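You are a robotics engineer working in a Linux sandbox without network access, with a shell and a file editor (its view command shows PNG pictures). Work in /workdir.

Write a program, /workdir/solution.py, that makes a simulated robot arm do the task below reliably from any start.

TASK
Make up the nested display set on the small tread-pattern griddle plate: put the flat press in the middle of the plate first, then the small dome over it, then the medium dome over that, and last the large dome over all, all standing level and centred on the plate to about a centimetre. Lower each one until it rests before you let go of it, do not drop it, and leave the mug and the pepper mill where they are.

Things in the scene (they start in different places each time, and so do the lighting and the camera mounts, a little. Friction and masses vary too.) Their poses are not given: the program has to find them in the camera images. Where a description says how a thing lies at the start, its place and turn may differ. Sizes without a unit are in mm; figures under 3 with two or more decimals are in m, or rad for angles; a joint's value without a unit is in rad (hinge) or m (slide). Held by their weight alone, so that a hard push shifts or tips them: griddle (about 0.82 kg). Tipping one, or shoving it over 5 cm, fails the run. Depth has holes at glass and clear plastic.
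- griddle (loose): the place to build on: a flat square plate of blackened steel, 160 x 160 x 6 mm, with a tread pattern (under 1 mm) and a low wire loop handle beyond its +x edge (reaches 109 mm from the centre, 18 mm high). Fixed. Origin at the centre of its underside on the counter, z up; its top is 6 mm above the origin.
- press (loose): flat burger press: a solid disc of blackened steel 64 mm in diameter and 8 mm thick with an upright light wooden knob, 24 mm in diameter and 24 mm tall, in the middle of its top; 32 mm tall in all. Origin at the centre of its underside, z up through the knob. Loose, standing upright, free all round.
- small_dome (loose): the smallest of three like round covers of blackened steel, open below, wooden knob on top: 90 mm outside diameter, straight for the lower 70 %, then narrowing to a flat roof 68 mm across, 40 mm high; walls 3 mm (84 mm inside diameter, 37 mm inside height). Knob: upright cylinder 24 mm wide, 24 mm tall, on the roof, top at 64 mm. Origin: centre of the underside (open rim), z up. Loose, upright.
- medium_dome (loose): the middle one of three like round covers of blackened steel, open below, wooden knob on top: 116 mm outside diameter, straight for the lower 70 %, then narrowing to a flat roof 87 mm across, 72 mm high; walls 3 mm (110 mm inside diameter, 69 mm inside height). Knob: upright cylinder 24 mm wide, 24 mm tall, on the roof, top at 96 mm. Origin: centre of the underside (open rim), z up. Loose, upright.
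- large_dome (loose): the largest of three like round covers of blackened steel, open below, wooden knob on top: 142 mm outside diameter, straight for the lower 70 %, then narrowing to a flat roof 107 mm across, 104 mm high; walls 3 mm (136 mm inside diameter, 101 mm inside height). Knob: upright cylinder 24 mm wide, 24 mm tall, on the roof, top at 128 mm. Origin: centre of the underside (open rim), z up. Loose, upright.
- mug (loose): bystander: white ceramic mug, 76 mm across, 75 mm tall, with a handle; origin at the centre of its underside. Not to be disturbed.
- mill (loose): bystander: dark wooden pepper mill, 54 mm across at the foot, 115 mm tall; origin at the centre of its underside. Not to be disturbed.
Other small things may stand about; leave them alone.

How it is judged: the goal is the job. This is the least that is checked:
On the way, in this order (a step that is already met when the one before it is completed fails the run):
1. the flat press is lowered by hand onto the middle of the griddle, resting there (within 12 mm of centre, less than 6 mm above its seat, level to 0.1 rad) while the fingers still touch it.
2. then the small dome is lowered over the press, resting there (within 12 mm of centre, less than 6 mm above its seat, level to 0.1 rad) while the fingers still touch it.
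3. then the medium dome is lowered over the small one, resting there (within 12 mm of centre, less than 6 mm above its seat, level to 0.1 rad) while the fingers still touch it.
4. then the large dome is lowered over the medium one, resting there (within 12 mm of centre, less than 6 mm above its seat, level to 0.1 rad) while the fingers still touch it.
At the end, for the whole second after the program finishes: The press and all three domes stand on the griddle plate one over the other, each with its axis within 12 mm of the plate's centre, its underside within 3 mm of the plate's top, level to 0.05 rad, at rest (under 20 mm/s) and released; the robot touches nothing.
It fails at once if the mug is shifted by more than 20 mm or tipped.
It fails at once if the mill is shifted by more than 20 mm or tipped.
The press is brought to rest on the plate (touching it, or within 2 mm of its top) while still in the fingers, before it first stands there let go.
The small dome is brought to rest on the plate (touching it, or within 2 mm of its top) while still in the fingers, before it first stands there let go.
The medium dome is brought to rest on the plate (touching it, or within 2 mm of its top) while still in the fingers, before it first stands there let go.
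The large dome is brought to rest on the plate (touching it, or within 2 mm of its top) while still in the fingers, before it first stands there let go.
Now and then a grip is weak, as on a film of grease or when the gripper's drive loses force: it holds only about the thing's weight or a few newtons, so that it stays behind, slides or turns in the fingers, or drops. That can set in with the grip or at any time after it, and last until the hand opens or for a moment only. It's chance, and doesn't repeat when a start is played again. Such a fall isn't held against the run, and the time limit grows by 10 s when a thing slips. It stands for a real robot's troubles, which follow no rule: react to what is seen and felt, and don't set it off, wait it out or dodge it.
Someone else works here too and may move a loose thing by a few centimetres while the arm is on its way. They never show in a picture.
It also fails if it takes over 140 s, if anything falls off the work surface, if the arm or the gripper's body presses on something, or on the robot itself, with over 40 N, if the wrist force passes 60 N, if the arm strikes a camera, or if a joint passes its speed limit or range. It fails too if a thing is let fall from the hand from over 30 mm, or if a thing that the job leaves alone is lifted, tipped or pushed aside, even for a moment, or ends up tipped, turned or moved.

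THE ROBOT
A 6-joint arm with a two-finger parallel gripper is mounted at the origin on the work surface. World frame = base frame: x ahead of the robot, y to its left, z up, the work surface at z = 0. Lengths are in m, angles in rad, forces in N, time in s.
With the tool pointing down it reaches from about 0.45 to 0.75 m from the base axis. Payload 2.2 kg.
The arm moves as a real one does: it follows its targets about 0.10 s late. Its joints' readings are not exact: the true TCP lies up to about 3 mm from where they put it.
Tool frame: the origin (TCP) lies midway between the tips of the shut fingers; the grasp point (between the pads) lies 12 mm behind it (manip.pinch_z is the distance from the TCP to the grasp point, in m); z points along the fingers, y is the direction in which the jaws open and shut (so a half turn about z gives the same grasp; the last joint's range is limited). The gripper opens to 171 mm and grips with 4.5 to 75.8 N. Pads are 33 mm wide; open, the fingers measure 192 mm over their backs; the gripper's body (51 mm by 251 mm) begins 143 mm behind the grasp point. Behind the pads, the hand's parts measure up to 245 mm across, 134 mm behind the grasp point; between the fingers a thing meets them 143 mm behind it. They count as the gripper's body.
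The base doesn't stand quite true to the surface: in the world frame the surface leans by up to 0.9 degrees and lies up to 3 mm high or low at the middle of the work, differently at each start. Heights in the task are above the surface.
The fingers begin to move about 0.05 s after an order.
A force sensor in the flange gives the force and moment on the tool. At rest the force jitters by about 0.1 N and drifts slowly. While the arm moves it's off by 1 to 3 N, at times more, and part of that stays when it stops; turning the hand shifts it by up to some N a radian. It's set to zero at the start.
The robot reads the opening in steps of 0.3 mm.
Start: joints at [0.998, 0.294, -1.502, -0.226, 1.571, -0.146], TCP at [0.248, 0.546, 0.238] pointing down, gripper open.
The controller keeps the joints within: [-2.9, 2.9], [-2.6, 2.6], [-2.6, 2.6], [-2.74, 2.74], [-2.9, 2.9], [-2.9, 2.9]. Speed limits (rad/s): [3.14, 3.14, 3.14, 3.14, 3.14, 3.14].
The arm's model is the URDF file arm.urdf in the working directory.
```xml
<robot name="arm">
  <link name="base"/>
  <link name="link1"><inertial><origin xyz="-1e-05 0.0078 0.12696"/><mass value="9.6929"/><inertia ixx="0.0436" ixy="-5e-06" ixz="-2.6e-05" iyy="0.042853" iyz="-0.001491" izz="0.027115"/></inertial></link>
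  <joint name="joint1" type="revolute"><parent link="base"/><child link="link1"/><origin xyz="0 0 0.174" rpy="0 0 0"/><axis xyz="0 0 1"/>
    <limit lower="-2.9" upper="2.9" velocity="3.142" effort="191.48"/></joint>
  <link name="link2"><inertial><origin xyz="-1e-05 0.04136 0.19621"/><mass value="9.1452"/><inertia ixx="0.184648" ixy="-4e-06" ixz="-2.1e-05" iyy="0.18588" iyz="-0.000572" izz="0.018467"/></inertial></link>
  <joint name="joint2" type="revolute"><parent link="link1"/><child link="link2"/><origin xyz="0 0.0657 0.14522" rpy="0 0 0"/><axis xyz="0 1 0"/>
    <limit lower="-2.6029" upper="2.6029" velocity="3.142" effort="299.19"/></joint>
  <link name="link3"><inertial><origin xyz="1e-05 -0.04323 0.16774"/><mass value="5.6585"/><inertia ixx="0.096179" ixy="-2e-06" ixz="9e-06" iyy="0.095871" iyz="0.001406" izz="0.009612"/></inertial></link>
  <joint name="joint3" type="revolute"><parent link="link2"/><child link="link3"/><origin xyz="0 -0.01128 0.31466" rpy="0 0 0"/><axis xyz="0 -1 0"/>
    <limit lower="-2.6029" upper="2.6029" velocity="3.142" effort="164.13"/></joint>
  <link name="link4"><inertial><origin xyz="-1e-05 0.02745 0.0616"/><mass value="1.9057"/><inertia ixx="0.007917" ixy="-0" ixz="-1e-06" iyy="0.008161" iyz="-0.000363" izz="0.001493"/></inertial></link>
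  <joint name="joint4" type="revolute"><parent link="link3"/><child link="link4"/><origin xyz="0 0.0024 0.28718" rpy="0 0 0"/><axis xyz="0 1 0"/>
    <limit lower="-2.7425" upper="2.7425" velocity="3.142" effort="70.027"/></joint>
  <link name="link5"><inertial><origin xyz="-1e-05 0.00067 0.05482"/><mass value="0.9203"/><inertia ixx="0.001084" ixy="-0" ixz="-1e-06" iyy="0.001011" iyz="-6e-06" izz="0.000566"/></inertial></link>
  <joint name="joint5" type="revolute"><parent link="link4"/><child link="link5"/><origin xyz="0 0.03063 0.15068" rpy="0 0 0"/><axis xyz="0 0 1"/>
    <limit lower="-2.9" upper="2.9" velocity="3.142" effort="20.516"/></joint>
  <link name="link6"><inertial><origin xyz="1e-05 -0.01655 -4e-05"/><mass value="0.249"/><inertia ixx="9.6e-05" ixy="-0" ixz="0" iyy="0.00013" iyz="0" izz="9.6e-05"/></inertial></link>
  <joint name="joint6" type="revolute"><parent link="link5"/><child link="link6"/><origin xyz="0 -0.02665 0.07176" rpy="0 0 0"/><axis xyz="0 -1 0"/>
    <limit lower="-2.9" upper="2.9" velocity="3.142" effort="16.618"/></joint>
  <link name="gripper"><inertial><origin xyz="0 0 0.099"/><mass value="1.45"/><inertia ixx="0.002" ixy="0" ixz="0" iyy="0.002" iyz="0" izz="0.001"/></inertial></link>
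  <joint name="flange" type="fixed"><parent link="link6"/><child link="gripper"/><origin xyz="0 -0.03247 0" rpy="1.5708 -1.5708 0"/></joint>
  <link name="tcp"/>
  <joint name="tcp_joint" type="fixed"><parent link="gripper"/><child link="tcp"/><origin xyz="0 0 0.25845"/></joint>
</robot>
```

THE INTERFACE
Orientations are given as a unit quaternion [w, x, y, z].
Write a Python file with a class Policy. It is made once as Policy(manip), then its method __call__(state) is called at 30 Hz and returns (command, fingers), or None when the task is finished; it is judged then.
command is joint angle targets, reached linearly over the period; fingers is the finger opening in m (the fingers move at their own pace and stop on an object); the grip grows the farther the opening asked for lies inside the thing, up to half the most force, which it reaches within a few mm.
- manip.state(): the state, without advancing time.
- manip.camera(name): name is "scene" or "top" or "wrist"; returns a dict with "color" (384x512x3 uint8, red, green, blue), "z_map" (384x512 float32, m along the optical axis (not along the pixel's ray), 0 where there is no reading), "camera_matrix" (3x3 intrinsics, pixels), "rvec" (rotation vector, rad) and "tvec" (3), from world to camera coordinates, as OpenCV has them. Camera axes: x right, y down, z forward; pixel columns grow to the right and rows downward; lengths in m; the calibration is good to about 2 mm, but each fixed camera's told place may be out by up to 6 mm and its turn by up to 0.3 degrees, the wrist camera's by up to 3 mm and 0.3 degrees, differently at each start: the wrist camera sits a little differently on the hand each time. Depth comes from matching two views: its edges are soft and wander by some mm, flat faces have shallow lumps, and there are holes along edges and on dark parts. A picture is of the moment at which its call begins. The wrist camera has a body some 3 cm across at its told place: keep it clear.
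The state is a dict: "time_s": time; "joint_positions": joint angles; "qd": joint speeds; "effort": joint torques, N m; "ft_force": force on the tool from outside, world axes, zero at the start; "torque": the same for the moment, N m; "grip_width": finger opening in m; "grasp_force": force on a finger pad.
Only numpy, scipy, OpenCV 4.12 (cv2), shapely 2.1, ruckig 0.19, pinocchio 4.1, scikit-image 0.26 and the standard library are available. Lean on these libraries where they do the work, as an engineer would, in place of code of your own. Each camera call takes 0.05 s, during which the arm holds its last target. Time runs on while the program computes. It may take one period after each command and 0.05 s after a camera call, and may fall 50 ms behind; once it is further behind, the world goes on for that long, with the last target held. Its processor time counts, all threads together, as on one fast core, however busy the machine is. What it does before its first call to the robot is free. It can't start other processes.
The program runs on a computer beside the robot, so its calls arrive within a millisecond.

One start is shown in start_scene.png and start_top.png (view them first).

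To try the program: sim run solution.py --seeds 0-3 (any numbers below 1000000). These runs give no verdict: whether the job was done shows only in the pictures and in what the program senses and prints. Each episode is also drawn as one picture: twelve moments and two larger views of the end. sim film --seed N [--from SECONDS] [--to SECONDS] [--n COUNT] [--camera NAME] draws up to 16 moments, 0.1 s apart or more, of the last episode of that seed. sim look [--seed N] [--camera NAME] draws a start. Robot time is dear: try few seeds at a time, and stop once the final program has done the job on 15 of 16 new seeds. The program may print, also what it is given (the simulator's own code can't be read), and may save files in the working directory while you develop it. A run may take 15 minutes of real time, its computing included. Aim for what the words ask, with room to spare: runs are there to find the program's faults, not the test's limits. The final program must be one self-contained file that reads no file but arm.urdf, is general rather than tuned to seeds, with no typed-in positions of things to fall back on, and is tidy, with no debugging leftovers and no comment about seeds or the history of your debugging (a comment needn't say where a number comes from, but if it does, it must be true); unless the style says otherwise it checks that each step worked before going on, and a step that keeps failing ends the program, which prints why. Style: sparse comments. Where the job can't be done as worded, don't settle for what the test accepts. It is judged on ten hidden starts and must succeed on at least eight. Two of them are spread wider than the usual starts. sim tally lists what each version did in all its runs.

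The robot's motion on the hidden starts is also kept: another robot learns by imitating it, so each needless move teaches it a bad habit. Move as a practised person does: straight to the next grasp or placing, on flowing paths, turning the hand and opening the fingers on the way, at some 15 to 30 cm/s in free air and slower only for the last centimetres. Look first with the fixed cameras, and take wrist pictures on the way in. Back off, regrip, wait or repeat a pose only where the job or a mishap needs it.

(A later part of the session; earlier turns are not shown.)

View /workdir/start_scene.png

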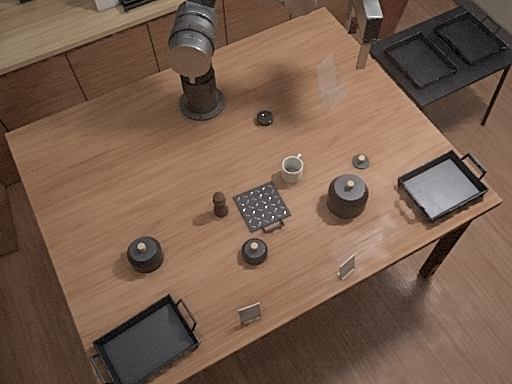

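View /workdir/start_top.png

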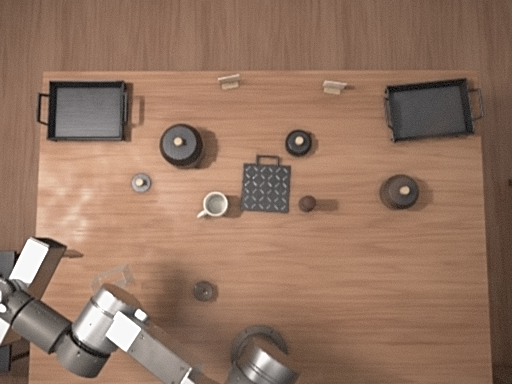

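```bash
cd /workdir; cat > solution.py <<'E'
"""Nest a burger press and three domes on the middle of a griddle plate.

Positions are in the bench frame, whose z = 0 plane is the work surface.
A hand pose is the vector [x, y, z, yaw, lean about x, lean about y].
"""
import itertools
from collections import deque

import cv2
import numpy as np
import pinocchio as pin
import ruckig
import shapely
from scipy import ndimage
from scipy.optimize import least_squares
from scipy.spatial import cKDTree
from scipy.spatial.distance import cdist

cv2.setNumThreads(1)

DT = 1 / 30
SHUTTER = 0.05
UP = np.array([0.0, 0.0, 1.0])

PLATE_HALF, PLATE_TOP = 0.080, 0.006
KNOB_RADIUS, KNOB_HEIGHT = 0.012, 0.024
PIECES = (  # name, radius, roof radius, roof height
    ("press", 0.032, 0.032, 0.008),
    ("small dome", 0.045, 0.034, 0.040),
    ("medium dome", 0.058, 0.0435, 0.072),
    ("large dome", 0.071, 0.0535, 0.104),
)
BENCH_CENTRE, BENCH_SPAN = np.array([0.54, 0.0]), np.array([0.42, 0.72])
REACH = (0.45, 0.77)

OPEN, SHUT = 0.066, 0.012
TIP_GAP = 0.005  # fingertips above the roof
HAND_RADIUS = 0.05
HEADROOM, ARCH = 0.02, 0.015
TRAVEL_SPEED, VERTICAL_SPEED, LOWERING_SPEED, CREEP_SPEED = 0.28, 0.22, 0.16, 0.015
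CREEP_ABOVE, CREEP_BELOW = 0.006, 0.008
TOUCH_FORCE, BUMP_FORCE = 3.0, 12.0
CENTRED = 0.007
MAX_MISHAPS = 6


class Mishap(Exception):
    """A step went wrong and is to be tried again."""


class Dropped(Mishap):
    pass


class StackOff(Mishap):
    pass


class Hopeless(Exception):
    """The job cannot go on."""


def norm(v):
    return np.linalg.norm(v, axis=-1)


def circle(radius, count):
    a = np.arange(count) * 2 * np.pi / count
    return radius * np.c_[np.cos(a), np.sin(a)]


def leaning(lean):
    return pin.exp3(np.array([lean[0], lean[1], 0.0]))


def lean_of(axis):
    """The lean that takes the vertical to this axis."""
    turn = np.array([-axis[1], axis[0]])
    return turn * np.arctan2(norm(turn), axis[2]) / max(norm(turn), 1e-9)


def hand_frame(pose):
    c, s = np.cos(pose[3]), np.sin(pose[3])
    return pin.SE3(leaning(pose[4:]) @ np.array([[c, s, 0], [s, -c, 0], [0, 0, -1]]), np.array(pose[:3]))


def azimuth(point):
    return np.arctan2(point[1], point[0])


def fit_plane(points):
    """Coefficients of z = a x + b y + c, disregarding outliers."""
    rows = np.c_[points[:, :2], np.ones(len(points))]
    keep = np.ones(len(points), bool)
    for _ in range(5):
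        plane = np.linalg.lstsq(rows[keep], points[keep, 2], rcond=None)[0]
        error = abs(rows @ plane - points[:, 2])
        keep = error <= 3 * np.median(error)
    return plane


# ---------------------------------------------------------------- seeing


class Piece:
    """A knobbed solid of revolution, placed by the centre of its roof and its axis."""

    STEP = 0.0005
    BELOW, ABOVE, OUT = 0.14, 0.06, 0.11

    def __init__(self, name, radius, roof_radius, height):
        self.name, self.radius, self.roof_radius, self.height = name, radius, roof_radius, height
        self.roof, self.axis, self.home = None, UP, None
        side = np.array([(KNOB_RADIUS, KNOB_HEIGHT), (KNOB_RADIUS, 0), (roof_radius, 0),
                         (radius, -0.3 * height), (radius, -height)])
        outline = np.r_[side[::-1] * [-1, 1], side]
        r, z = np.meshgrid(np.arange(0, self.OUT, self.STEP), np.arange(-self.BELOW, self.ABOVE, self.STEP))
        self.field = shapely.distance(shapely.points(r, z), shapely.LineString(outline))
        self.field[shapely.contains_xy(shapely.Polygon(outline), r, z)] *= -1

    def distance(self, points, roof, axis):
        """Signed distance of points from the outer surface."""
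        offset = points - roof
        z = offset @ axis
        r = np.sqrt(np.maximum((offset ** 2).sum(1) - z ** 2, 0))
        return ndimage.map_coordinates(self.field, [(z + self.BELOW) / self.STEP, r / self.STEP],
                                       order=1, mode="nearest")

    def ring(self, radius, level, count, roof=None, axis=None):
        roof, axis = (self.roof, self.axis) if roof is None else (roof, axis)
        return roof + np.c_[circle(radius, count), np.full(count, level)] @ leaning(lean_of(axis)).T

    def hull(self):
        return np.r_[self.ring(self.radius, 0, 20), self.ring(KNOB_RADIUS, KNOB_HEIGHT, 6)]


class Grid:
    """A horizontal raster: rows run along x, columns along y."""

    def __init__(self, centre, span, step):
        self.corner, self.step = centre[:2] - span, step
        self.shape = tuple((2 * np.broadcast_to(span, 2) / step).astype(int) + 1)

    def offsets(self, radius):
        n = int(radius / self.step) + 1
        return np.mgrid[-n:n + 1, -n:n + 1] * self.step

    def mean(self, image, mask):
        return cv2.filter2D(image.astype("f4"), -1, (mask / mask.sum()).astype("f4"), borderType=cv2.BORDER_CONSTANT)

    def ring_mean(self, image, inner, outer):
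        r = np.hypot(*self.offsets(outer))
        return self.mean(image, (r >= inner) & (r <= outer))

    def peak(self, score):
        index = np.unravel_index(np.argmax(score), score.shape)
        return self.corner + self.step * np.array(index), score[index]


class View:
    """One picture, with the surface found in it and each pixel's height above that."""

    def __init__(self, shot, bench):
        seen_from = pin.SE3(cv2.Rodrigues(np.asarray(shot["rvec"], float))[0], np.ravel(shot["tvec"]).astype(float))
        self.pose = (seen_from * bench).inverse()
        self.eye = self.pose.translation
        self.lens = shot["camera_matrix"] @ self.pose.rotation.T
        self.rays = np.linalg.inv(self.lens)
        self.depth = np.where(shot["z_map"] > 0, shot["z_map"], np.float32("nan"))
        self.red = shot["color"][..., 0].astype("f4")
        self.warmth = self.red - shot["color"][..., 2]  # high on wood, near zero on steel
        rows, cols = self.depth.shape
        v, u = np.mgrid[4:rows:8, 4:cols:8].reshape(2, -1)
        points = self.points(u, v)
        wood = (abs(points[:, 2]) < 0.025) & (self.warmth[v, u] > 0.15 * self.red[v, u])
        self.ground = fit_plane(points[wood]) if wood.sum() > 100 else np.zeros(3)
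        normal = np.r_[-self.ground[:2], 1]
        ramp = (normal @ self.rays).astype("f4")
        slope = ramp[0] * np.arange(cols, dtype="f4") + ramp[1] * np.arange(rows, dtype="f4")[:, None] + ramp[2]
        self.height = self.depth * slope + np.float32(normal @ self.eye - self.ground[2])

    def points(self, u, v):
        return np.c_[u, v, np.ones(len(u))] @ self.rays.T * self.depth[v, u][:, None] + self.eye

    def project(self, points):
        p = (points - self.eye) @ self.lens.T
        return p[..., 0] / p[..., 2], p[..., 1] / p[..., 2], p[..., 2]

    def sample(self, image, points, order=0, outside=np.nan):
        u, v, _ = self.project(points)
        return ndimage.map_coordinates(image, [v, u], order=order, cval=outside)

    def above_ground(self, xy, level):
        return np.concatenate([xy, (xy @ self.ground[:2] + self.ground[2] + level)[..., None]], axis=-1)

    def layer(self, image, grid, level):
        """The image as it falls on a plane at the given height above the surface."""
        along_y, along_x = np.r_[0, 1, self.ground[1]], np.r_[1, 0, self.ground[0]]
        warp = self.lens @ np.c_[along_y * grid.step, along_x * grid.step, self.above_ground(grid.corner, level) - self.eye]
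        return cv2.warpPerspective(image, warp, grid.shape[::-1], flags=cv2.INTER_NEAREST | cv2.WARP_INVERSE_MAP,
                                   borderValue=np.nan)

    def points_near(self, centre, radius, count):
        u, v, z = self.project(centre)
        half = radius * norm(self.lens[0]) / z
        stride = max(1, round(2 * half / count ** 0.5))
        rows, cols = self.depth.shape
        v, u = np.meshgrid(np.arange(max(0, int(v - half)), min(rows, int(v + half)), stride),
                           np.arange(max(0, int(u - half)), min(cols, int(u + half)), stride))
        points = self.points(u.ravel(), v.ravel())
        return points[np.isfinite(points[:, 2])]


def upright_score(view, piece, grid, tolerance):
    """How well a knob, a roof and free space around them show at each place; at most 1."""
    def evidence(level):
        error = view.layer(view.height, grid, level) - level
        return (abs(error) < tolerance).astype("f4") - (error < -tolerance)

    level = piece.height + PLATE_TOP / 2
    roof, knob = evidence(level), evidence(level + KNOB_HEIGHT)
    rim = piece.radius + 0.005
    return (grid.ring_mean(knob, 0, KNOB_RADIUS - 0.002) + grid.ring_mean(roof, KNOB_RADIUS + 0.006, piece.roof_radius)
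            - grid.ring_mean(roof, rim, rim + 0.008)) / 3


def far_press_score(view, press, grid):
    """From afar the press is too flat for depth alone: seek a steel disc with a bump on wood."""
    warmth, height = (np.nan_to_num(view.layer(image, grid, press.height)) for image in (view.warmth, view.height))
    top = np.nan_to_num(view.layer(view.height, grid, press.height + KNOB_HEIGHT))
    disc, around = (0.016, press.radius - 0.004), (press.radius + 0.005, press.radius + 0.014)
    steel = 1 - grid.ring_mean(warmth, *disc) / np.maximum(grid.ring_mean(warmth, *around), 15)
    disc_height = grid.ring_mean(height, *disc)
    bump = grid.ring_mean(top, 0, 0.008) - disc_height
    flat = np.exp(-((disc_height - press.height) / 0.012) ** 2)
    return np.clip(2 * steel, 0, 1) * np.clip(bump / 0.01, 0, 1) * flat


def spot_piece(views, piece):
    """Where the fixed cameras see the piece's roof, or None."""
    grid = Grid(BENCH_CENTRE, BENCH_SPAN, 0.004)
    if piece.height < KNOB_HEIGHT:
        scores = [far_press_score(view, piece, grid) for view in views]
    else:
        scores = [upright_score(view, piece, grid, 0.011) for view in views]
    xy, score = grid.peak(np.mean(scores, axis=0))
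    return np.r_[xy, piece.height] if score > 0.3 else None


def fit_piece(view, piece, roof, axis, band=0.008):
    """Fit the piece's shape to a wrist picture from a first guess; (roof, axis), or None if it isn't there."""
    points = view.points_near(roof, piece.radius + 0.02, 2500)
    local = (points - view.hand.translation) @ view.hand.rotation
    points = points[(local[:, 2] > 0.002) | (abs(local[:, 1]) < view.width / 2 - 0.003) | (abs(local[:, 0]) > 0.03)]

    def misfit(x):
        return piece.distance(near, x[:3], leaning(x[3:]) @ UP)

    x = np.r_[roof, lean_of(axis)]
    for limit in (band, 0.004):
        near = points[(abs(piece.distance(points, roof, axis)) < limit) & ((points - roof) @ axis > 0.003 - piece.height)]
        if len(near) < 80:
            return None
        x = least_squares(misfit, x, loss="soft_l1", f_scale=0.0007, x_scale=[1, 1, 1, 25, 25], max_nfev=8).x
        roof, axis = x[:3], leaning(x[3:]) @ UP

    def behind(radius, level):
        probes = piece.ring(radius, level, 36, roof, axis)
        return view.sample(view.depth, probes) - view.project(probes)[2]

    knob, top, around = behind(0.006, KNOB_HEIGHT), behind(piece.roof_radius - 0.005, 0), behind(piece.roof_radius + 0.009, 0)
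    for gap, share in ((knob, 0.2), (top, 0.4)):
        if np.mean(abs(gap) < 0.004) < share or np.mean(gap > 0.005) > 0.15:
            return None
    if np.mean(abs(around) < 0.003) > 0.3:
        return None
    return roof, (UP if norm(x[3:]) < 0.035 else axis)


def find_upright(view, piece, span):
    grid = Grid(piece.roof, span + piece.radius, 0.003)
    xy, score = grid.peak(upright_score(view, piece, grid, 0.0055))
    if score < 0.4:
        return None
    return fit_piece(view, piece, view.above_ground(xy, piece.height + PLATE_TOP / 2), UP)


def find_leaning(view, piece):
    """Try every knob-like bump in a wrist picture, taking the axis from the roof around it."""
    height = np.nan_to_num(cv2.medianBlur(np.nan_to_num(view.height), 5))
    size = int(4 * KNOB_RADIUS * norm(view.lens[0]) / (view.eye[2] - piece.height - KNOB_HEIGHT)) | 1
    bump = cv2.morphologyEx(height, cv2.MORPH_TOPHAT, np.ones((size, size), "u1"))
    mask = (bump > 0.012) & (view.warmth > 0.12 * view.red) & (height < view.hand.translation[2] + KNOB_HEIGHT)
    mask = cv2.morphologyEx(mask.astype("u1"), cv2.MORPH_OPEN, np.ones((7, 7), "u1"))
    count, labels = cv2.connectedComponents(mask)
    for label in range(1, count):
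        v, u = np.nonzero(labels == label)
        knob = np.nanmedian(view.points(u, v), axis=0)
        points = view.points_near(knob, 0.05, 2500)
        points = points[(norm(points - knob) > 0.027) & (norm(points - knob) < 0.038)]
        if len(points) < 50:
            continue
        plane = fit_plane(points)
        normal = np.r_[-plane[:2], 1]
        axis = normal / norm(normal)
        found = fit_piece(view, piece, knob - axis * (normal @ knob - plane[2]) / norm(normal), axis)
        if found:
            return found
    return None


def spot_plate(views):
    """The plate's [x, y, turn] as the fixed cameras see it, or None."""
    grid = Grid(BENCH_CENTRE, BENCH_SPAN, 0.005)
    steel = 0
    for view in views:
        warmth, red, height = (view.layer(image, grid, PLATE_TOP) for image in (view.warmth, view.red, view.height))
        steel = steel + (abs(height) < 0.018) * np.where(warmth < 0.12 * red, 1.0, -1.0) / len(views)
    x, y = grid.offsets(1.5 * PLATE_HALF + 0.02)
    best, plate = 1.0, None
    for turn in np.linspace(-np.pi / 4, np.pi / 4, 10, endpoint=False):
        r = np.maximum(abs(x * np.cos(turn) + y * np.sin(turn)), abs(y * np.cos(turn) - x * np.sin(turn))) - PLATE_HALF
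        xy, score = grid.peak(grid.mean(steel, (r < 0) & (r > -0.03)) - grid.mean(steel, (r > 0) & (r < 0.015)))
        if score > best:
            best, plate = score, np.r_[xy, turn]
    return plate


def fit_plate(view, plate):
    """Fit the square to whatever shows of its steel-to-wood edges; None if too little does."""
    clear = cv2.erode((~(cv2.medianBlur(np.nan_to_num(view.height, nan=1), 3) > 0.014)).astype("u1"), np.ones((7, 7), "u1"))
    side, along = (a.ravel() for a in np.meshgrid(np.arange(4) * np.pi / 2, np.linspace(-0.074, 0.074, 24)))

    def normals(turn):
        return np.c_[np.cos(side + turn), np.sin(side + turn)]

    def misfit(x):
        return np.r_[((edge - x[:2]) * normals(x[2])[seen]).sum(1) - PLATE_HALF, (x - plate) * [0.02, 0.02, 0.002]]

    x = plate
    for reach, scale in ((0.06, 0.002), (0.012, 0.0007)):
        out = normals(x[2])
        stations = x[:2] + PLATE_HALF * out + along[:, None] * out[:, ::-1] * [-1, 1]
        lines = stations[:, None] + np.arange(-reach, reach, 0.001)[:, None] * out[:, None]
        probes = view.above_ground(lines, PLATE_TOP / 2)
        warmth = view.sample(view.warmth, probes, order=1)
        warmth[view.sample(clear, probes, outside=0) == 0] = np.nan
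        inner, outer = warmth[:, :-6], warmth[:, 6:]
        rise = np.where(inner < 0.5 * outer, outer - inner, 0)
        seen = rise.max(1) > 12
        if seen.sum() < 8:
            return None
        edge = lines[seen, rise.argmax(1)[seen] + 3]
        x = least_squares(misfit, x, loss="soft_l1", f_scale=scale, x_scale=[1, 1, 12], max_nfev=15).x
    on_edge = abs(misfit(x)[:-3]) < 0.002
    across = np.round(side[seen] / (np.pi / 2)) % 2
    return x if min(on_edge[across == 0].sum(), on_edge[across == 1].sum()) >= 4 else None


def map_clutter(view, tcp, known):
    """Points on whatever stands on the surface; known points stay where the arm hides them."""
    arm = cv2.dilate((view.height > min(0.21, tcp[2] + 0.12)).astype("u1"), np.ones((9, 9), "u1"))
    v, u = np.nonzero(cv2.erode(((view.height > 0.015) & (arm == 0)).astype("u1"), np.ones((2, 2), "u1")))
    solid = np.c_[view.points(u, v)[:, :2], view.height[v, u]]
    v, u = np.nonzero(cv2.erode(np.isnan(view.depth).astype("u1"), np.ones((5, 5), "u1")) & (arm == 0))
    rays = np.c_[u, v, np.ones(len(u))] @ view.rays.T
    glass = np.c_[(view.eye - rays * (view.eye[2] - 0.08) / rays[:, 2:])[:, :2], np.full(len(u), 0.18)]
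    points = np.r_[solid, glass, known[view.sample(arm, known, outside=0) > 0]]
    points = points[(abs(points[:, :2] - BENCH_CENTRE) < BENCH_SPAN).all(1)]
    points = points[np.argsort(-points[:, 2])]
    return points[np.unique(np.round(points[:, :2] / 0.01) @ [1000, 1], return_index=True)[1]]


# ---------------------------------------------------------------- moving


def stroke(length, speed, push=0.8, duration=None, end_speed=0.0):
    """The share done at each tick of a jerk-limited move."""
    length = max(length, 1e-4)
    move, path = ruckig.InputParameter(1), ruckig.Trajectory(1)
    move.target_position, move.target_velocity = [length], [end_speed]
    move.max_velocity, move.max_acceleration, move.max_jerk = [speed], [push], [6 * push]
    ruckig.Ruckig(1).calculate(move, path)
    ticks = int(np.ceil(max(path.duration, duration or 0) / DT))
    return np.array([path.at_time(t)[0][0] for t in np.linspace(0, path.duration, ticks + 1)]) / length


def delayed(share, start, count):
    return share[np.clip(np.arange(count) - start, 0, len(share) - 1)]


def choose_track(start, goal, radius, obstacles):
    """A gentle curve between two places, round tall things where that pays, and what it must clear."""
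    s = np.linspace(0, 1, 41)[:, None]
    chord = goal - start
    ends = np.minimum(s, 1 - s) * norm(chord)
    margin = np.minimum(0.006 + 0.4 * ends, 0.035)
    obstacles = obstacles[norm(obstacles[:, :2] - (start + goal) / 2) < 0.6 * norm(chord) + radius + 0.04]
    inner, outer = min(REACH[0], norm(start), norm(goal)), max(REACH[1], norm(start), norm(goal))
    options = []
    for bow in np.linspace(-0.36, 0.36, 13):
        track = start + s * chord + 4 * s * (1 - s) * bow * np.array([-chord[1], chord[0]])
        gaps = cdist(track, obstacles[:, :2]) - radius
        tops = np.max((gaps < margin) * obstacles[:, 2], axis=1, initial=PLATE_TOP)
        overflown = np.max((gaps < 0) * obstacles[:, 2], axis=1, initial=0)
        stray = max(inner - norm(track).min(), norm(track).max() - outer, 0)
        cost = norm(np.diff(track, axis=0)).sum() * (1 + 3 * overflown.mean()) + 1.5 * tops.max() + 20 * stray
        options.append((cost, track, tops))
    return min(options, key=lambda option: option[0])[1:]


def plan_path(start, goal, radius, hang, obstacles, approach, landing):
    """Poses, one a tick, that rise, cross and come down in one arc.

    What is moved has this radius and hangs this far below the fingertips. The last `approach`
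    metres are vertical, and a landing ends in a creep that runs on past the goal.
    """
    track, tops = choose_track(start[:2], goal[:2], radius, obstacles)
    run = np.r_[0, np.cumsum(norm(np.diff(track, axis=0)) + 1e-9)]
    across = stroke(run[-1], TRAVEL_SPEED, duration=norm(goal[3:] - start[3:]) / 0.9)
    gone, left = across * run[-1], (1 - across) * run[-1]
    floor = np.interp(gone, run, ndimage.maximum_filter1d(tops, 3)) + hang + HEADROOM
    floor = np.where(left < 0.03, np.maximum(floor, goal[2] + approach), floor)
    floor[(gone < 0.004) | (left < 0.004)] = -np.inf
    summit = max(floor.max() + ARCH, start[2], goal[2] + approach)
    early = min(summit, max(floor[:len(floor) // 3].max(initial=0) + ARCH, start[2]))

    lift = stroke(early - start[2], VERTICAL_SPEED)
    count = 3 * len(across) + 150
    fastest = (len(stroke(summit - early, VERTICAL_SPEED)) - 1) * DT
    climbs = [stroke(summit - early, VERTICAL_SPEED, duration=t) for t in np.linspace(max(fastest, len(across) * DT), fastest, 6)]
    for wait, climb in itertools.product(range(count), climbs):
        z = start[2] + (early - start[2]) * delayed(lift, 0, count) + (summit - early) * delayed(climb, 0, count)
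        if (z[wait:wait + len(across)] >= floor).all():
            break

    drop = summit - goal[2] - CREEP_ABOVE * landing
    down = drop * stroke(drop, LOWERING_SPEED if landing else VERTICAL_SPEED, push=0.5, end_speed=CREEP_SPEED * landing)
    arrival = len(down)
    if landing:
        down = np.r_[down, drop + np.arange(CREEP_SPEED * DT, CREEP_ABOVE + CREEP_BELOW, CREEP_SPEED * DT)]
    for sink in range(max(0, wait + len(across) - arrival + 6, len(climb) - arrival // 2), count):
        if ((z - delayed(down, sink, count))[wait:wait + len(across)] >= floor).all():
            break

    share = delayed(across, wait, count)
    poses = start + share[:, None] * (goal - start)
    poses[:, :2] = np.transpose([np.interp(share * run[-1], run, track[:, k]) for k in (0, 1)])
    poses[:, 2] = z - delayed(down, sink, count)
    return poses[:max(sink + len(down), len(lift), len(climb))]


class Arm:
    def __init__(self, joints):
        self.model = pin.buildModelFromUrdf("arm.urdf")
        self.data, self.tcp = self.model.createData(), self.model.getFrameId("tcp")
        self.joints = np.array(joints)

    def frame(self, joints):
        pin.framesForwardKinematics(self.model, self.data, np.asarray(joints))
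        return self.data.oMf[self.tcp].copy()

    def reach(self, target):
        joints = self.joints
        for _ in range(4):
            now = self.frame(joints)
            error = np.r_[target.translation - now.translation, pin.log3(target.rotation @ now.rotation.T)]
            jacobian = pin.computeFrameJacobian(self.model, self.data, joints, self.tcp, pin.LOCAL_WORLD_ALIGNED)
            joints = joints + jacobian.T @ np.linalg.solve(jacobian @ jacobian.T + 1e-5 * np.eye(6), error)
        limit = self.model.upperPositionLimit - 0.05
        if abs(joints - self.joints).max() > 2.6 * DT or (abs(joints) > limit).any():
            raise Hopeless("the arm cannot reach there")
        self.joints = joints
        return joints


class Motion:
    """Plays a path, with a smooth offset on top for corrections and for blending into a new path."""

    def __init__(self, pose):
        self.pose, self.velocity = pose, np.zeros(6)
        self.smoother, self.offset, self.output = ruckig.Ruckig(6, DT), ruckig.InputParameter(6), ruckig.OutputParameter(6)
        self.offset.synchronization = ruckig.Synchronization.No
        self.offset.max_velocity = [0.4] * 3 + [1.5] * 3
        self.offset.max_acceleration = [1.2] * 3 + [4.0] * 3
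        self.play(pose[None])

    def resting_pose(self):
        return self.pose + 0.6 * self.velocity * (abs(self.velocity) / self.offset.max_acceleration + 0.1)

    def play(self, path):
        self.path, self.tick = path, 0.0
        self.offset.current_position, self.offset.current_velocity = self.pose - path[0], self.velocity
        self.offset.current_acceleration = self.offset.target_position = np.zeros(6)
        self.offset.max_jerk = [12.0] * 3 + [40.0] * 3

    def brake(self):
        self.play(self.resting_pose()[None])

    def hold(self, pose):
        self.pose, self.velocity = pose, np.zeros(6)
        self.play(pose[None])

    def shift(self, offset):
        self.offset.target_position = offset
        self.offset.max_jerk = [4.0] * 3 + [15.0] * 3

    def at(self, tick):
        return np.array([np.interp(tick, np.arange(len(self.path)), column) for column in self.path.T])

    def step(self, ticks):
        self.tick += ticks
        self.smoother.update(self.offset, self.output)
        self.output.pass_to_input(self.offset)
        self.pose = self.at(self.tick) + self.output.new_position
        self.velocity = (self.at(self.tick + 0.5) - self.at(self.tick - 0.5)) / DT + self.output.new_velocity

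    def last_tick(self, condition):
        return np.flatnonzero(condition).max(initial=0)

    @property
    def end(self):
        return len(self.path) - 1


# ---------------------------------------------------------------- the job


class Policy:
    def __init__(self, manip):
        self.manip = manip
        self.pieces = [Piece(*row) for row in PIECES]
        self.seated = 0
        self.held = None
        self.fingers = OPEN
        self.clutter = np.zeros((0, 3))
        self.forces = deque(maxlen=14)
        self.steps = self.job()

    def __call__(self, state):
        self.state = state
        self.forces.append(np.array(state["ft_force"]))
        try:
            next(self.steps)
            return self.arm.reach(self.bench * hand_frame(self.motion.pose)), self.fingers
        except StopIteration:
            print("done: the set is nested on the plate")
        except Hopeless as reason:
            print("giving up:", reason)
        return None

    def job(self):
        self.take_stock()
        mishaps = dict.fromkeys(self.pieces, 0)
        trouble = None
        while self.seated < len(self.pieces) or trouble:
            try:
                if trouble:
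                    yield from self.recover(piece, trouble)
                    trouble = None
                piece = self.pieces[self.seated]
                yield from self.fetch(piece)
                yield from self.grip(piece)
                yield from self.set_down(piece)
                yield from self.release(piece)
            except Mishap as mishap:
                print(f"{self.state['time_s']:.1f} s, {piece.name}: {mishap}")
                trouble = mishap
                mishaps[piece] += 1
                if mishaps[piece] >= MAX_MISHAPS:
                    yield from self.halt()
                    raise Hopeless(f"placing the {piece.name} keeps failing: {mishap}")
        yield from self.rise(self.motion.pose[2] + KNOB_HEIGHT + 0.03)

    # Looking

    def fixed_views(self):
        return [View(self.manip.camera(name), self.bench) for name in ("top", "scene")]

    def take_stock(self):
        self.arm = Arm(self.state["joint_positions"])
        shots = [self.manip.camera(name) for name in ("top", "scene")]
        ground = np.mean([View(shot, pin.SE3.Identity()).ground for shot in shots], axis=0)
        self.bench = pin.SE3(leaning(lean_of(np.r_[-ground[:2], 1])), ground[2] * UP)
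        hand = self.hand()
        lean = lean_of(-hand.rotation[:, 2])
        self.motion = Motion(np.r_[hand.translation, azimuth(leaning(lean).T @ hand.rotation[:, 0]), lean])
        self.mount = hand.inverse() * View(self.manip.camera("wrist"), self.bench).pose

        views = [View(shot, self.bench) for shot in shots]
        for piece in self.pieces:
            piece.roof = piece.home = spot_piece(views, piece)
            if piece.roof is None:
                raise Hopeless(f"the {piece.name} is not to be seen")
        self.plate = spot_plate(views)
        if self.plate is None:
            raise Hopeless("the griddle is not to be seen")
        self.plate_z = PLATE_TOP
        self.update_clutter(views[0])

    def update_clutter(self, view):
        points = map_clutter(view, self.hand().translation, self.clutter)
        for piece in self.pieces:
            points = points[norm(points[:, :2] - piece.roof[:2]) > piece.radius + 0.018]
        self.clutter = points

    def obstacles(self):
        return np.concatenate([self.clutter] + [piece.hull() for piece in self.pieces if piece is not self.held])

    def hand(self):
        return self.bench.inverse() * self.arm.frame(self.state["joint_positions"])

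    def wrist_view(self):
        """Take a picture in passing; the steps on either side make up for the pause."""
        yield from self.step(1 + SHUTTER / DT / 2)
        view = View(self.manip.camera("wrist"), self.bench)
        view.hand, view.width = view.pose * self.mount.inverse(), self.state["grip_width"]
        self.motion.tick += SHUTTER / DT / 2
        return view

    def see_piece(self, view, piece, span=0.07):
        found = find_upright(view, piece, span) if piece.axis[2] > 0.995 else None
        found = found or fit_piece(view, piece, piece.roof, piece.axis)
        if found:
            piece.roof, piece.axis = found
        return bool(found)

    def see_plate(self, view):
        plate = fit_plate(view, self.plate)
        if plate is not None:
            self.plate, self.plate_z = plate, view.above_ground(plate[:2], PLATE_TOP)[2]
        return plate is not None

    def see_held(self, view):
        roof, axis = self.grasp
        found = fit_piece(view, self.held, view.hand * roof, view.hand.rotation @ axis, band=0.022)
        if found:
            self.grasp = view.hand.actInv(found[0]), view.hand.rotation.T @ found[1]

    def check_seated(self, piece):
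        offset = norm(piece.roof[:2] - self.plate[:2])
        if offset > CENTRED or piece.axis[2] < 0.999 or piece.roof[2] - piece.height - self.plate_z > 0.003:
            raise StackOff(f"the {piece.name} is not seated, {1000 * offset:.0f} mm from the middle")

    def in_sight(self, poses, points):
        """For each pose, the share of points that the wrist camera sees past the hand and its load."""
        frames = [hand_frame(pose) for pose in poses]
        local = np.array([(points - frame.translation) @ frame.rotation for frame in frames])
        eye = self.mount.translation
        camera = (local - eye) @ self.mount.rotation
        x, y = camera[..., 0] / camera[..., 2], camera[..., 1] / camera[..., 2]
        seen = (abs(x) < 0.62) & (y > -0.46) & (y < 0.34)

        def crossing(level):
            return eye[:2] + (local[..., :2] - eye[:2]) * (level - eye[2]) / (local[..., 2:] - eye[2])

        half = KNOB_RADIUS if self.held else OPEN / 2
        for level in np.arange(0, -0.12, -0.02):
            x, y = np.moveaxis(abs(crossing(level)), -1, 0)
            seen &= ~((x < 0.02) & (y > half - 0.004) & (y < half + 0.02))
        if self.held:
            for level in TIP_GAP + self.held.height * np.array([0.3, 1]):
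                seen &= norm(crossing(level)) > self.held.radius + 0.004
        return seen.mean(axis=1)

    # Moving

    def step(self, ticks=1):
        self.motion.step(ticks)
        yield
        if self.held and self.state["grip_width"] < 2 * KNOB_RADIUS - 0.006:
            raise Dropped("it slipped out of the fingers")

    def felt(self):
        """The force's change against what it was a moment ago."""
        return self.forces[-1] - np.median(list(self.forces)[:-3] or self.forces, axis=0)

    def until(self, tick):
        while self.motion.tick < tick:
            yield from self.step()
            if self.felt()[2] > BUMP_FORCE + 10 * bool(self.held) and self.motion.velocity[2] < -0.01:
                self.stop_short()
                raise Mishap("bumped into something")

    def stop_short(self):
        """Cancel the travel by which the command is ahead of the arm."""
        self.motion.hold(np.r_[self.motion.pose[:2], self.hand().translation[2], self.motion.pose[3:]])

    def pause(self, seconds):
        for _ in range(round(seconds / DT)):
            yield from self.step()

    def halt(self):
        self.motion.brake()
        yield from self.pause(0.4)

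    def rise(self, z):
        start = self.motion.resting_pose()
        climb = max(z - start[2], 0)
        self.motion.play(start + np.outer(climb * stroke(climb, VERTICAL_SPEED), np.eye(6)[2]))
        yield from self.until(self.motion.end + 4)

    def path_to(self, goal):
        start = self.motion.resting_pose()
        if self.held:
            hang = self.grasp[0][2] + self.held.height + self.held.radius * norm(start[4:])
            return plan_path(start, goal, max(self.held.radius, 0.035), hang, self.obstacles(), 0.03, True)
        return plan_path(start, goal, HAND_RADIUS, 0, self.obstacles(), KNOB_HEIGHT + 0.035, False)

    def yaws(self, place):
        """Turns of the hand at a place, starting with the one that leaves the wrist as it is."""
        kept = self.motion.pose[3] - azimuth(self.motion.pose)
        turns = kept + np.array([0, 0.4, -0.4, 0.8, -0.8, 1.2, -1.2, 1.6, -1.6])
        return azimuth(place) + turns[abs(turns) < max(1.7, abs(kept) + 0.01)]

    def grasp_pose(self, piece, yaw):
        return np.r_[piece.roof + TIP_GAP * piece.axis, yaw, lean_of(piece.axis)]

    def grasp_yaw(self, piece):
        others = np.concatenate([self.clutter] + [other.hull() for other in self.pieces if other is not piece])
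        tree = cKDTree(others[others[:, 2] > piece.roof[2], :2])

        def room(yaw):
            fingers = piece.roof[:2] + np.outer([-1, 1], [-np.sin(yaw), np.cos(yaw)]) * (OPEN / 2 + 0.005)
            return min(tree.query(fingers)[0].min(), 0.032)

        return max(self.yaws(piece.roof), key=room)

    def landing_pose(self, base, yaw):
        """The hand pose that stands the held piece level with its underside at `base`."""
        roof, axis = self.grasp
        lean = -lean_of(hand_frame(np.r_[0, 0, 0, yaw, 0, 0]).rotation @ axis)
        pose = np.r_[0, 0, 0, yaw, lean * (norm(lean) > 0.035)]
        pose[:3] = base + self.held.height * UP - hand_frame(pose) * roof
        return pose

    def seat(self):
        xy = self.plate[:2]
        if self.seated:
            xy = (xy + self.pieces[self.seated - 1].roof[:2]) / 2
        return np.r_[xy, self.plate_z]

    # Steps

    def fetch(self, piece):
        motion = self.motion
        self.fingers = OPEN
        for _ in range(4):
            yaw = self.grasp_yaw(piece)
            goal = self.grasp_pose(piece, yaw)
            motion.play(self.path_to(goal))
            last = motion.last_tick(motion.path[:, 2] > goal[2] + KNOB_HEIGHT + 0.034) - 2
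            first = motion.last_tick(self.in_sight(motion.path[:max(last - 12, 1)], piece.ring(0.02, KNOB_HEIGHT / 2, 8)) > 0.8)
            if first:
                yield from self.until(first)
                if self.see_piece((yield from self.wrist_view()), piece):
                    motion.shift(self.grasp_pose(piece, yaw) - goal)
            yield from self.until(last)
            aim = self.grasp_pose(piece, yaw)
            view = yield from self.wrist_view()
            if not self.see_piece(view, piece):
                raise Dropped("it is not where it was")
            if norm(self.grasp_pose(piece, yaw)[:3] - aim[:3]) < 0.015:
                motion.shift(self.grasp_pose(piece, yaw) - goal)
                yield from self.until(motion.end - 2)
                return
        raise Mishap("it will not keep still")

    def grip(self, piece):
        self.fingers = SHUT
        yield from self.until(self.motion.end + 1)
        self.update_clutter(View(self.manip.camera("top"), self.bench))
        for _ in range(25):
            yield from self.step()
            if self.state["grasp_force"] > 20 or self.state["grip_width"] < 0.016:
                break
        if abs(self.state["grip_width"] - 2 * KNOB_RADIUS) > 0.004:
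            raise Dropped("the fingers missed the knob")
        self.held, self.grasp = piece, (TIP_GAP * UP, -UP)
        if norm(piece.roof[:2] - self.plate[:2]) > PLATE_HALF + piece.radius:
            piece.home = piece.roof

    def set_down(self, piece):
        motion = self.motion
        under = self.pieces[self.seated - 1] if self.seated else None
        if under:
            marks = np.r_[under.ring(0.8 * under.roof_radius, 0, 8), under.ring(0.006, KNOB_HEIGHT, 4)]
            clear_z = under.roof[2] + KNOB_HEIGHT
        else:
            marks = np.c_[self.plate[:2] + circle(PLATE_HALF, 12), np.full(12, self.plate_z)]
            clear_z = self.plate_z + 0.01
        for _ in range(4):
            options = []
            for yaw in self.yaws(self.plate):
                goal = self.landing_pose(self.seat(), yaw)
                path = self.path_to(goal)
                last = motion.last_tick(path[:, 2] - goal[2] + self.plate_z > clear_z + HEADROOM) - 3
                sight = np.minimum(self.in_sight(path[:max(last - 5, 1)], marks), 0.75)
                options.append((sight.max(), goal, path, last, motion.last_tick(sight == sight.max())))
                if sight.max() == 0.75:
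                    break
            _, goal, path, last, first = max(options, key=lambda option: option[0])
            motion.play(path)
            for tick in (first, last):
                yield from self.until(tick)
                aim = self.landing_pose(self.seat(), goal[3])
                view = yield from self.wrist_view()
                self.see_held(view)
                self.see_plate(view)
                if under and tick == first and self.see_piece(view, under):
                    self.check_seated(under)
                change = self.landing_pose(self.seat(), goal[3]) - aim
                motion.shift(aim + change - goal)
            if norm(change[:3]) < 0.008:
                yield from self.land()
                return
        raise Mishap("the plate will not keep still")

    def land(self):
        """Finish the path until the wrist feels the load come to rest."""
        motion = self.motion
        rest_z = motion.path[-1, 2] + CREEP_BELOW + motion.offset.target_position[2]
        yield from self.until(motion.last_tick(motion.path[:, 2] > motion.path[-1, 2] + CREEP_BELOW + 0.009))
        while self.felt()[2] < TOUCH_FORCE or self.hand().translation[2] > rest_z + 0.005 and self.felt()[2] < BUMP_FORCE:
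            if motion.tick > motion.end + 6:
                raise Mishap("nothing was felt underneath")
            yield from self.step()
        self.stop_short()
        if motion.pose[2] > rest_z + 0.005:
            raise Mishap("it caught on something")
        yield from self.pause(0.1)

    def let_go(self, piece):
        piece.roof, piece.axis = self.hand() * self.grasp[0], UP
        self.held, self.fingers = None, OPEN
        for _ in range(30):
            yield from self.step()
            if self.state["grip_width"] > 2 * KNOB_RADIUS + 0.008:
                return
        raise Hopeless("the fingers do not open")

    def release(self, piece):
        yield from self.let_go(piece)
        view = yield from self.wrist_view()
        if not self.see_piece(view, piece):
            raise Dropped("it is not where it was put")
        self.seated += 1
        self.check_seated(piece)

    def recover(self, piece, trouble):
        if isinstance(trouble, Dropped):
            if self.held:
                piece.roof, self.held = self.hand() * self.grasp[0], None
            self.fingers = OPEN
            yield from self.search(piece)
        elif self.held:
            self.motion.play(self.path_to(self.landing_pose(piece.home - piece.height * UP, self.yaws(piece.home)[0])))
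            yield from self.land()
            yield from self.let_go(piece)
        if isinstance(trouble, StackOff):
            self.seated -= 1

    def search(self, piece):
        """Find a piece again, from ever higher up."""
        for z in (piece.height + KNOB_HEIGHT + 0.05, 0.3):
            yield from self.rise(z)
            yield from self.pause(0.3)
            view = yield from self.wrist_view()
            found = find_upright(view, piece, 0.2) or find_leaning(view, piece)
            if not found:
                roof = spot_piece(self.fixed_views(), piece)
                found = None if roof is None else (roof, UP)
            if found:
                piece.roof, piece.axis = found
                if piece.axis[2] < 0.7:
                    raise Hopeless(f"the {piece.name} has fallen over")
                return
        raise Hopeless(f"the {piece.name} cannot be found standing")
E
cat > t1.py <<'E'
import pickle,glob,time,numpy as np,cv2,pinocchio as pin
import solution as S
np.set_printoptions(precision=4,suppress=True,linewidth=150)
P=[S.Piece(*r) for r in S.PIECES];I=pin.SE3.Identity()
def two(sc,g):
    xy,s=g.peak(sc);i=((xy-g.corner)/g.step).round().astype(int);sc=sc.copy();sc[max(0,i[0]-15):i[0]+15,max(0,i[1]-15):i[1]+15]=-1
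    return '%s %.2f/%.2f'%(xy.round(3),s,sc.max())
for f in sorted(glob.glob('data/s*.pkl')):
    d=pickle.load(open(f,'rb'));t=time.process_time()
    V=[S.View(d[n],I) for n in('top','scene')];t1=time.process_time()
    g=S.Grid(S.BENCH_CENTRE,S.BENCH_SPAN,.004)
    print(f,V[0].ground,V[1].ground,S.View(d['wrist'],I).ground)
    print('  ',two(np.mean([S.far_press_score(v,P[0],g) for v in V],0),g),[two(np.mean([S.upright_score(v,p,g,.011) for v in V],0),g) for p in P[1:]]);t2=time.process_time()
    pl=S.spot_plate(V);t3=time.process_time();c=S.map_clutter(V[0],[0,0,.23],np.zeros((0,3)))
    print('  ',pl,len(c),np.diff([t,t1,t2,t3,time.process_time()]))
log,pics=pickle.load(open('probe.pkl','rb'));A=S.Arm(np.zeros(6))
guess=[(.475,-.08),(.485,.04),(.75,.14),(.49,-.28)]
for i,(st,c) in enumerate(pics):
    t=time.process_time();v=S.View(c,I);v.hand=A.frame(st['joint_positions']);v.width=st['grip_width'];o=['view %.0f'%(1e3*(time.process_time()-t))]
    for p,g in zip(P,guess):
        p.roof=np.r_[g,0];t=time.process_time();r=S.find_upright(v,p,.07);dt=time.process_time()-t
        r2=S.find_leaning(v,p)
        if r or r2:o.append((p.name,r and r[0],r and r[1][:2],int(dt*1e3),r2 and r2[0]))
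    t=time.process_time();o.append((S.fit_plate(v,np.array([.73,-.04,0.1])),int(1e3*(time.process_time()-t))))
    print(i,*o,sep='\n    ')
E
python t1.py
```

```text
data/s0_1360.pkl [0.0054 0.0105 0.0014] [ 0.0036  0.0153 -0.0038] [ 0.0063  0.0056 -0.001 ]
   [0.492 0.212] 1.00/0.98 ['[ 0.4   -0.204] 0.64/0.55', '[ 0.508 -0.4  ] 0.77/0.54', '[0.652 0.28 ] 0.78/0.16']
   [ 0.72    0.     -0.3142] 1096 [0.0055 0.0702 0.0631 0.0041]
data/s1_1364.pkl [ 0.0137  0.0016 -0.006 ] [ 0.0159  0.0024 -0.0095] [ 0.0139  0.0002 -0.0064]
   [ 0.768 -0.712] 1.00/1.00 ['[0.412 0.444] 0.63/0.53', '[0.572 0.32 ] 0.69/0.55', '[0.528 0.12 ] 0.80/0.08']
   [ 0.435 -0.065  0.   ] 1078 [0.0076 0.0596 0.0674 0.0034]
data/s2_1358.pkl [-0.0143  0.0045  0.0041] [-0.0109  0.0018  0.0041] [-0.0123 -0.0057  0.0093]
   [ 0.548 -0.316] 0.98/0.92 ['[ 0.596 -0.16 ] 0.67/0.50', '[ 0.7   -0.028] 0.65/0.51', '[0.66 0.2 ] 0.61/0.16']
   [ 0.485   0.     -0.1571] 1075 [0.0043 0.0699 0.0688 0.0033]
data/s3_1356.pkl [-0.0018  0.0101  0.003 ] [-0.0046  0.0111  0.0151] [-0.0031  0.0053  0.0054]
   [ 0.432 -0.084] 0.99/0.96 ['[0.432 0.036] 0.72/0.54', '[0.688 0.136] 0.79/0.54', '[ 0.44  -0.272] 0.85/0.16']
   [ 0.705 -0.07   0.   ] 1138 [0.0058 0.0674 0.0629 0.0029]
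data/s4_1915.pkl [-0.0108 -0.0024  0.0081] [-0.0103 -0.0015  0.0129] [-0.0088 -0.0078  0.0086]
   [ 0.764 -0.708] 0.99/0.96 ['[ 0.716 -0.032] 0.85/0.56', '[0.404 0.444] 0.80/0.52', '[ 0.568 -0.216] 0.79/0.06']
   [0.62 0.33 0.  ] 1045 [0.0029 0.0651 0.0628 0.0029]
data/s5_1921.pkl [-0.0099 -0.0021  0.0087] [-0.0092  0.0027  0.0083] [-0.0112 -0.0022  0.0113]
   [ 0.78  -0.704] 1.00/0.99 ['[ 0.552 -0.288] 0.67/0.55', '[0.68  0.012] 0.68/0.53', '[ 0.668 -0.164] 0.63/0.06']
   [0.435 0.49  0.   ] 1119 [0.0041 0.0619 0.0604 0.0035]
data/s6_1918.pkl [-0.0012  0.0131 -0.0019] [-0.0029  0.0115  0.0006] [0.0014 0.009  0.0002]
   [ 0.768 -0.708] 1.00/0.99 ['[ 0.42  -0.076] 0.82/0.54', '[0.544 0.336] 0.74/0.52', '[ 0.468 -0.348] 0.82/0.17']
   [ 0.63   -0.145  -0.3142] 1170 [0.0033 0.0619 0.063  0.003 ]
data/s7_1924.pkl [ 0.0106  0.0113 -0.0059] [0.0039 0.0135 0.0063] [0.0081 0.0049 0.0008]
   [ 0.76  -0.712] 0.99/0.96 ['[0.46  0.412] 0.66/0.52', '[0.6   0.148] 0.91/0.56', '[0.412 0.108] 0.83/0.16']
   [ 0.71   -0.02    0.3142] 1096 [0.0033 0.0649 0.0614 0.0028]
0
    view 8
    (None, 1)
1
    view 4
    (None, 1)
2
    view 2
    (None, 1)
3
    view 2
    (None, 1)
4
    view 2
    (None, 1)
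5
    view 2
    (None, 1)
6
    view 2
    ('press', array([ 0.4217, -0.0887,  0.0102]), array([0., 0.]), 9, array([ 0.4217, -0.0887,  0.0102]))
    ('small dome', array([0.4244, 0.0348, 0.0434]), array([0., 0.]), 11, array([ 0.4222, -0.0886,  0.0101]))
    ('medium dome', array([0.6842, 0.1342, 0.0752]), array([0., 0.]), 9, array([0.6841, 0.1343, 0.0752]))
    (array([ 0.7024, -0.0738, -0.0607]), 7)
7
    view 2
    ('press', array([ 0.4206, -0.0881,  0.0104]), array([0., 0.]), 9, array([ 0.4205, -0.0879,  0.0105]))
    ('small dome', None, None, 1, array([ 0.4211, -0.089 ,  0.0102]))
    (array([ 0.7018, -0.0734, -0.0601]), 7)
8
    view 3
    ('large dome', None, None, 2, array([ 0.468 , -0.2242,  0.0042]))
    (array([ 0.7021, -0.0733, -0.0601]), 6)
9
    view 2
    ('press', array([ 0.4203, -0.0882,  0.0103]), array([0., 0.]), 9, array([ 0.4205, -0.0886,  0.0104]))
    ('small dome', array([0.4237, 0.0351, 0.0434]), array([0., 0.]), 9, array([ 0.4213, -0.0864,  0.0102]))
    ('medium dome', array([0.683 , 0.1347, 0.0753]), array([0., 0.]), 10, array([0.683 , 0.1347, 0.0753]))
    ('large dome', array([ 0.4335, -0.2764,  0.1045]), array([0., 0.]), 10, array([ 0.4334, -0.2765,  0.1044]))
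    (array([ 0.7016, -0.0736, -0.0638]), 6)
10
    view 2
    ('medium dome', array([0.6846, 0.132 , 0.076 ]), array([0., 0.]), 8, array([0.6844, 0.1321, 0.0759]))
    (array([ 0.7036, -0.0749, -0.0631]), 7)
11
    view 2
    ('medium dome', array([0.6846, 0.1321, 0.076 ]), array([0., 0.]), 10, array([0.6846, 0.1321, 0.076 ]))
    (array([ 0.7036, -0.0749, -0.0656]), 7)
12
    view 2
    ('medium dome', array([0.6849, 0.1318, 0.076 ]), array([0., 0.]), 8, array([0.6848, 0.1319, 0.0761]))
    (array([ 0.7037, -0.0747, -0.0626]), 6)
13
    view 2
    ('medium dome', array([0.6852, 0.132 , 0.076 ]), array([0., 0.]), 10, array([0.6849, 0.1321, 0.076 ]))
    (array([ 0.7042, -0.0747, -0.055 ]), 6)
14
    view 2
    ('medium dome', array([0.6851, 0.1321, 0.0759]), array([0., 0.]), 8, array([0.6851, 0.132 , 0.076 ]))
    (array([ 0.7036, -0.0746, -0.057 ]), 7)
15
    view 2
    ('medium dome', array([0.6845, 0.132 , 0.0759]), array([0., 0.]), 9, array([0.6844, 0.132 , 0.0758]))
    (array([ 0.7036, -0.0754, -0.0606]), 5)
16
    view 2
    ('press', array([ 0.4214, -0.0884,  0.0102]), array([0., 0.]), 7, array([ 0.4215, -0.0884,  0.0101]))
    ('small dome', array([0.4241, 0.0342, 0.0432]), array([0., 0.]), 8, array([ 0.4218, -0.0883,  0.01  ]))
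    ('medium dome', array([0.6837, 0.1342, 0.075 ]), array([0., 0.]), 7, array([0.6836, 0.1342, 0.075 ]))
    (array([ 0.7022, -0.0737, -0.0614]), 5)
17
    view 2
    ('press', array([ 0.4204, -0.0877,  0.0103]), array([0., 0.]), 7, array([ 0.4205, -0.0878,  0.0103]))
    ('small dome', None, None, 1, array([ 0.4212, -0.0892,  0.0101]))
    ('medium dome', array([0.6828, 0.1349, 0.0753]), array([0., 0.]), 8, array([0.6828, 0.1349, 0.0753]))
    ('large dome', array([ 0.4334, -0.2762,  0.1044]), array([0., 0.]), 10, array([ 0.4333, -0.2761,  0.1044]))
    (array([ 0.7014, -0.0733, -0.0608]), 6)
18
    view 2
    ('press', array([ 0.421 , -0.0878,  0.0106]), array([0., 0.]), 7, array([ 0.421 , -0.0879,  0.0106]))
    ('small dome', None, None, 2, array([ 0.4217, -0.0889,  0.0104]))
    (array([ 0.7019, -0.0734, -0.0587]), 8)
19
    view 3
    ('press', array([ 0.4209, -0.0886,  0.0104]), array([0., 0.]), 9, array([ 0.4207, -0.0887,  0.0103]))
    ('small dome', array([0.4239, 0.0353, 0.0436]), array([0., 0.]), 9, array([ 0.4209, -0.0863,  0.0099]))
    ('medium dome', array([0.6831, 0.1346, 0.0754]), array([0., 0.]), 8, array([0.6831, 0.1346, 0.0754]))
    ('large dome', array([ 0.4335, -0.2762,  0.1045]), array([0., 0.]), 8, array([ 0.4334, -0.2761,  0.1044]))
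    (array([ 0.7016, -0.0735, -0.0623]), 6)
```

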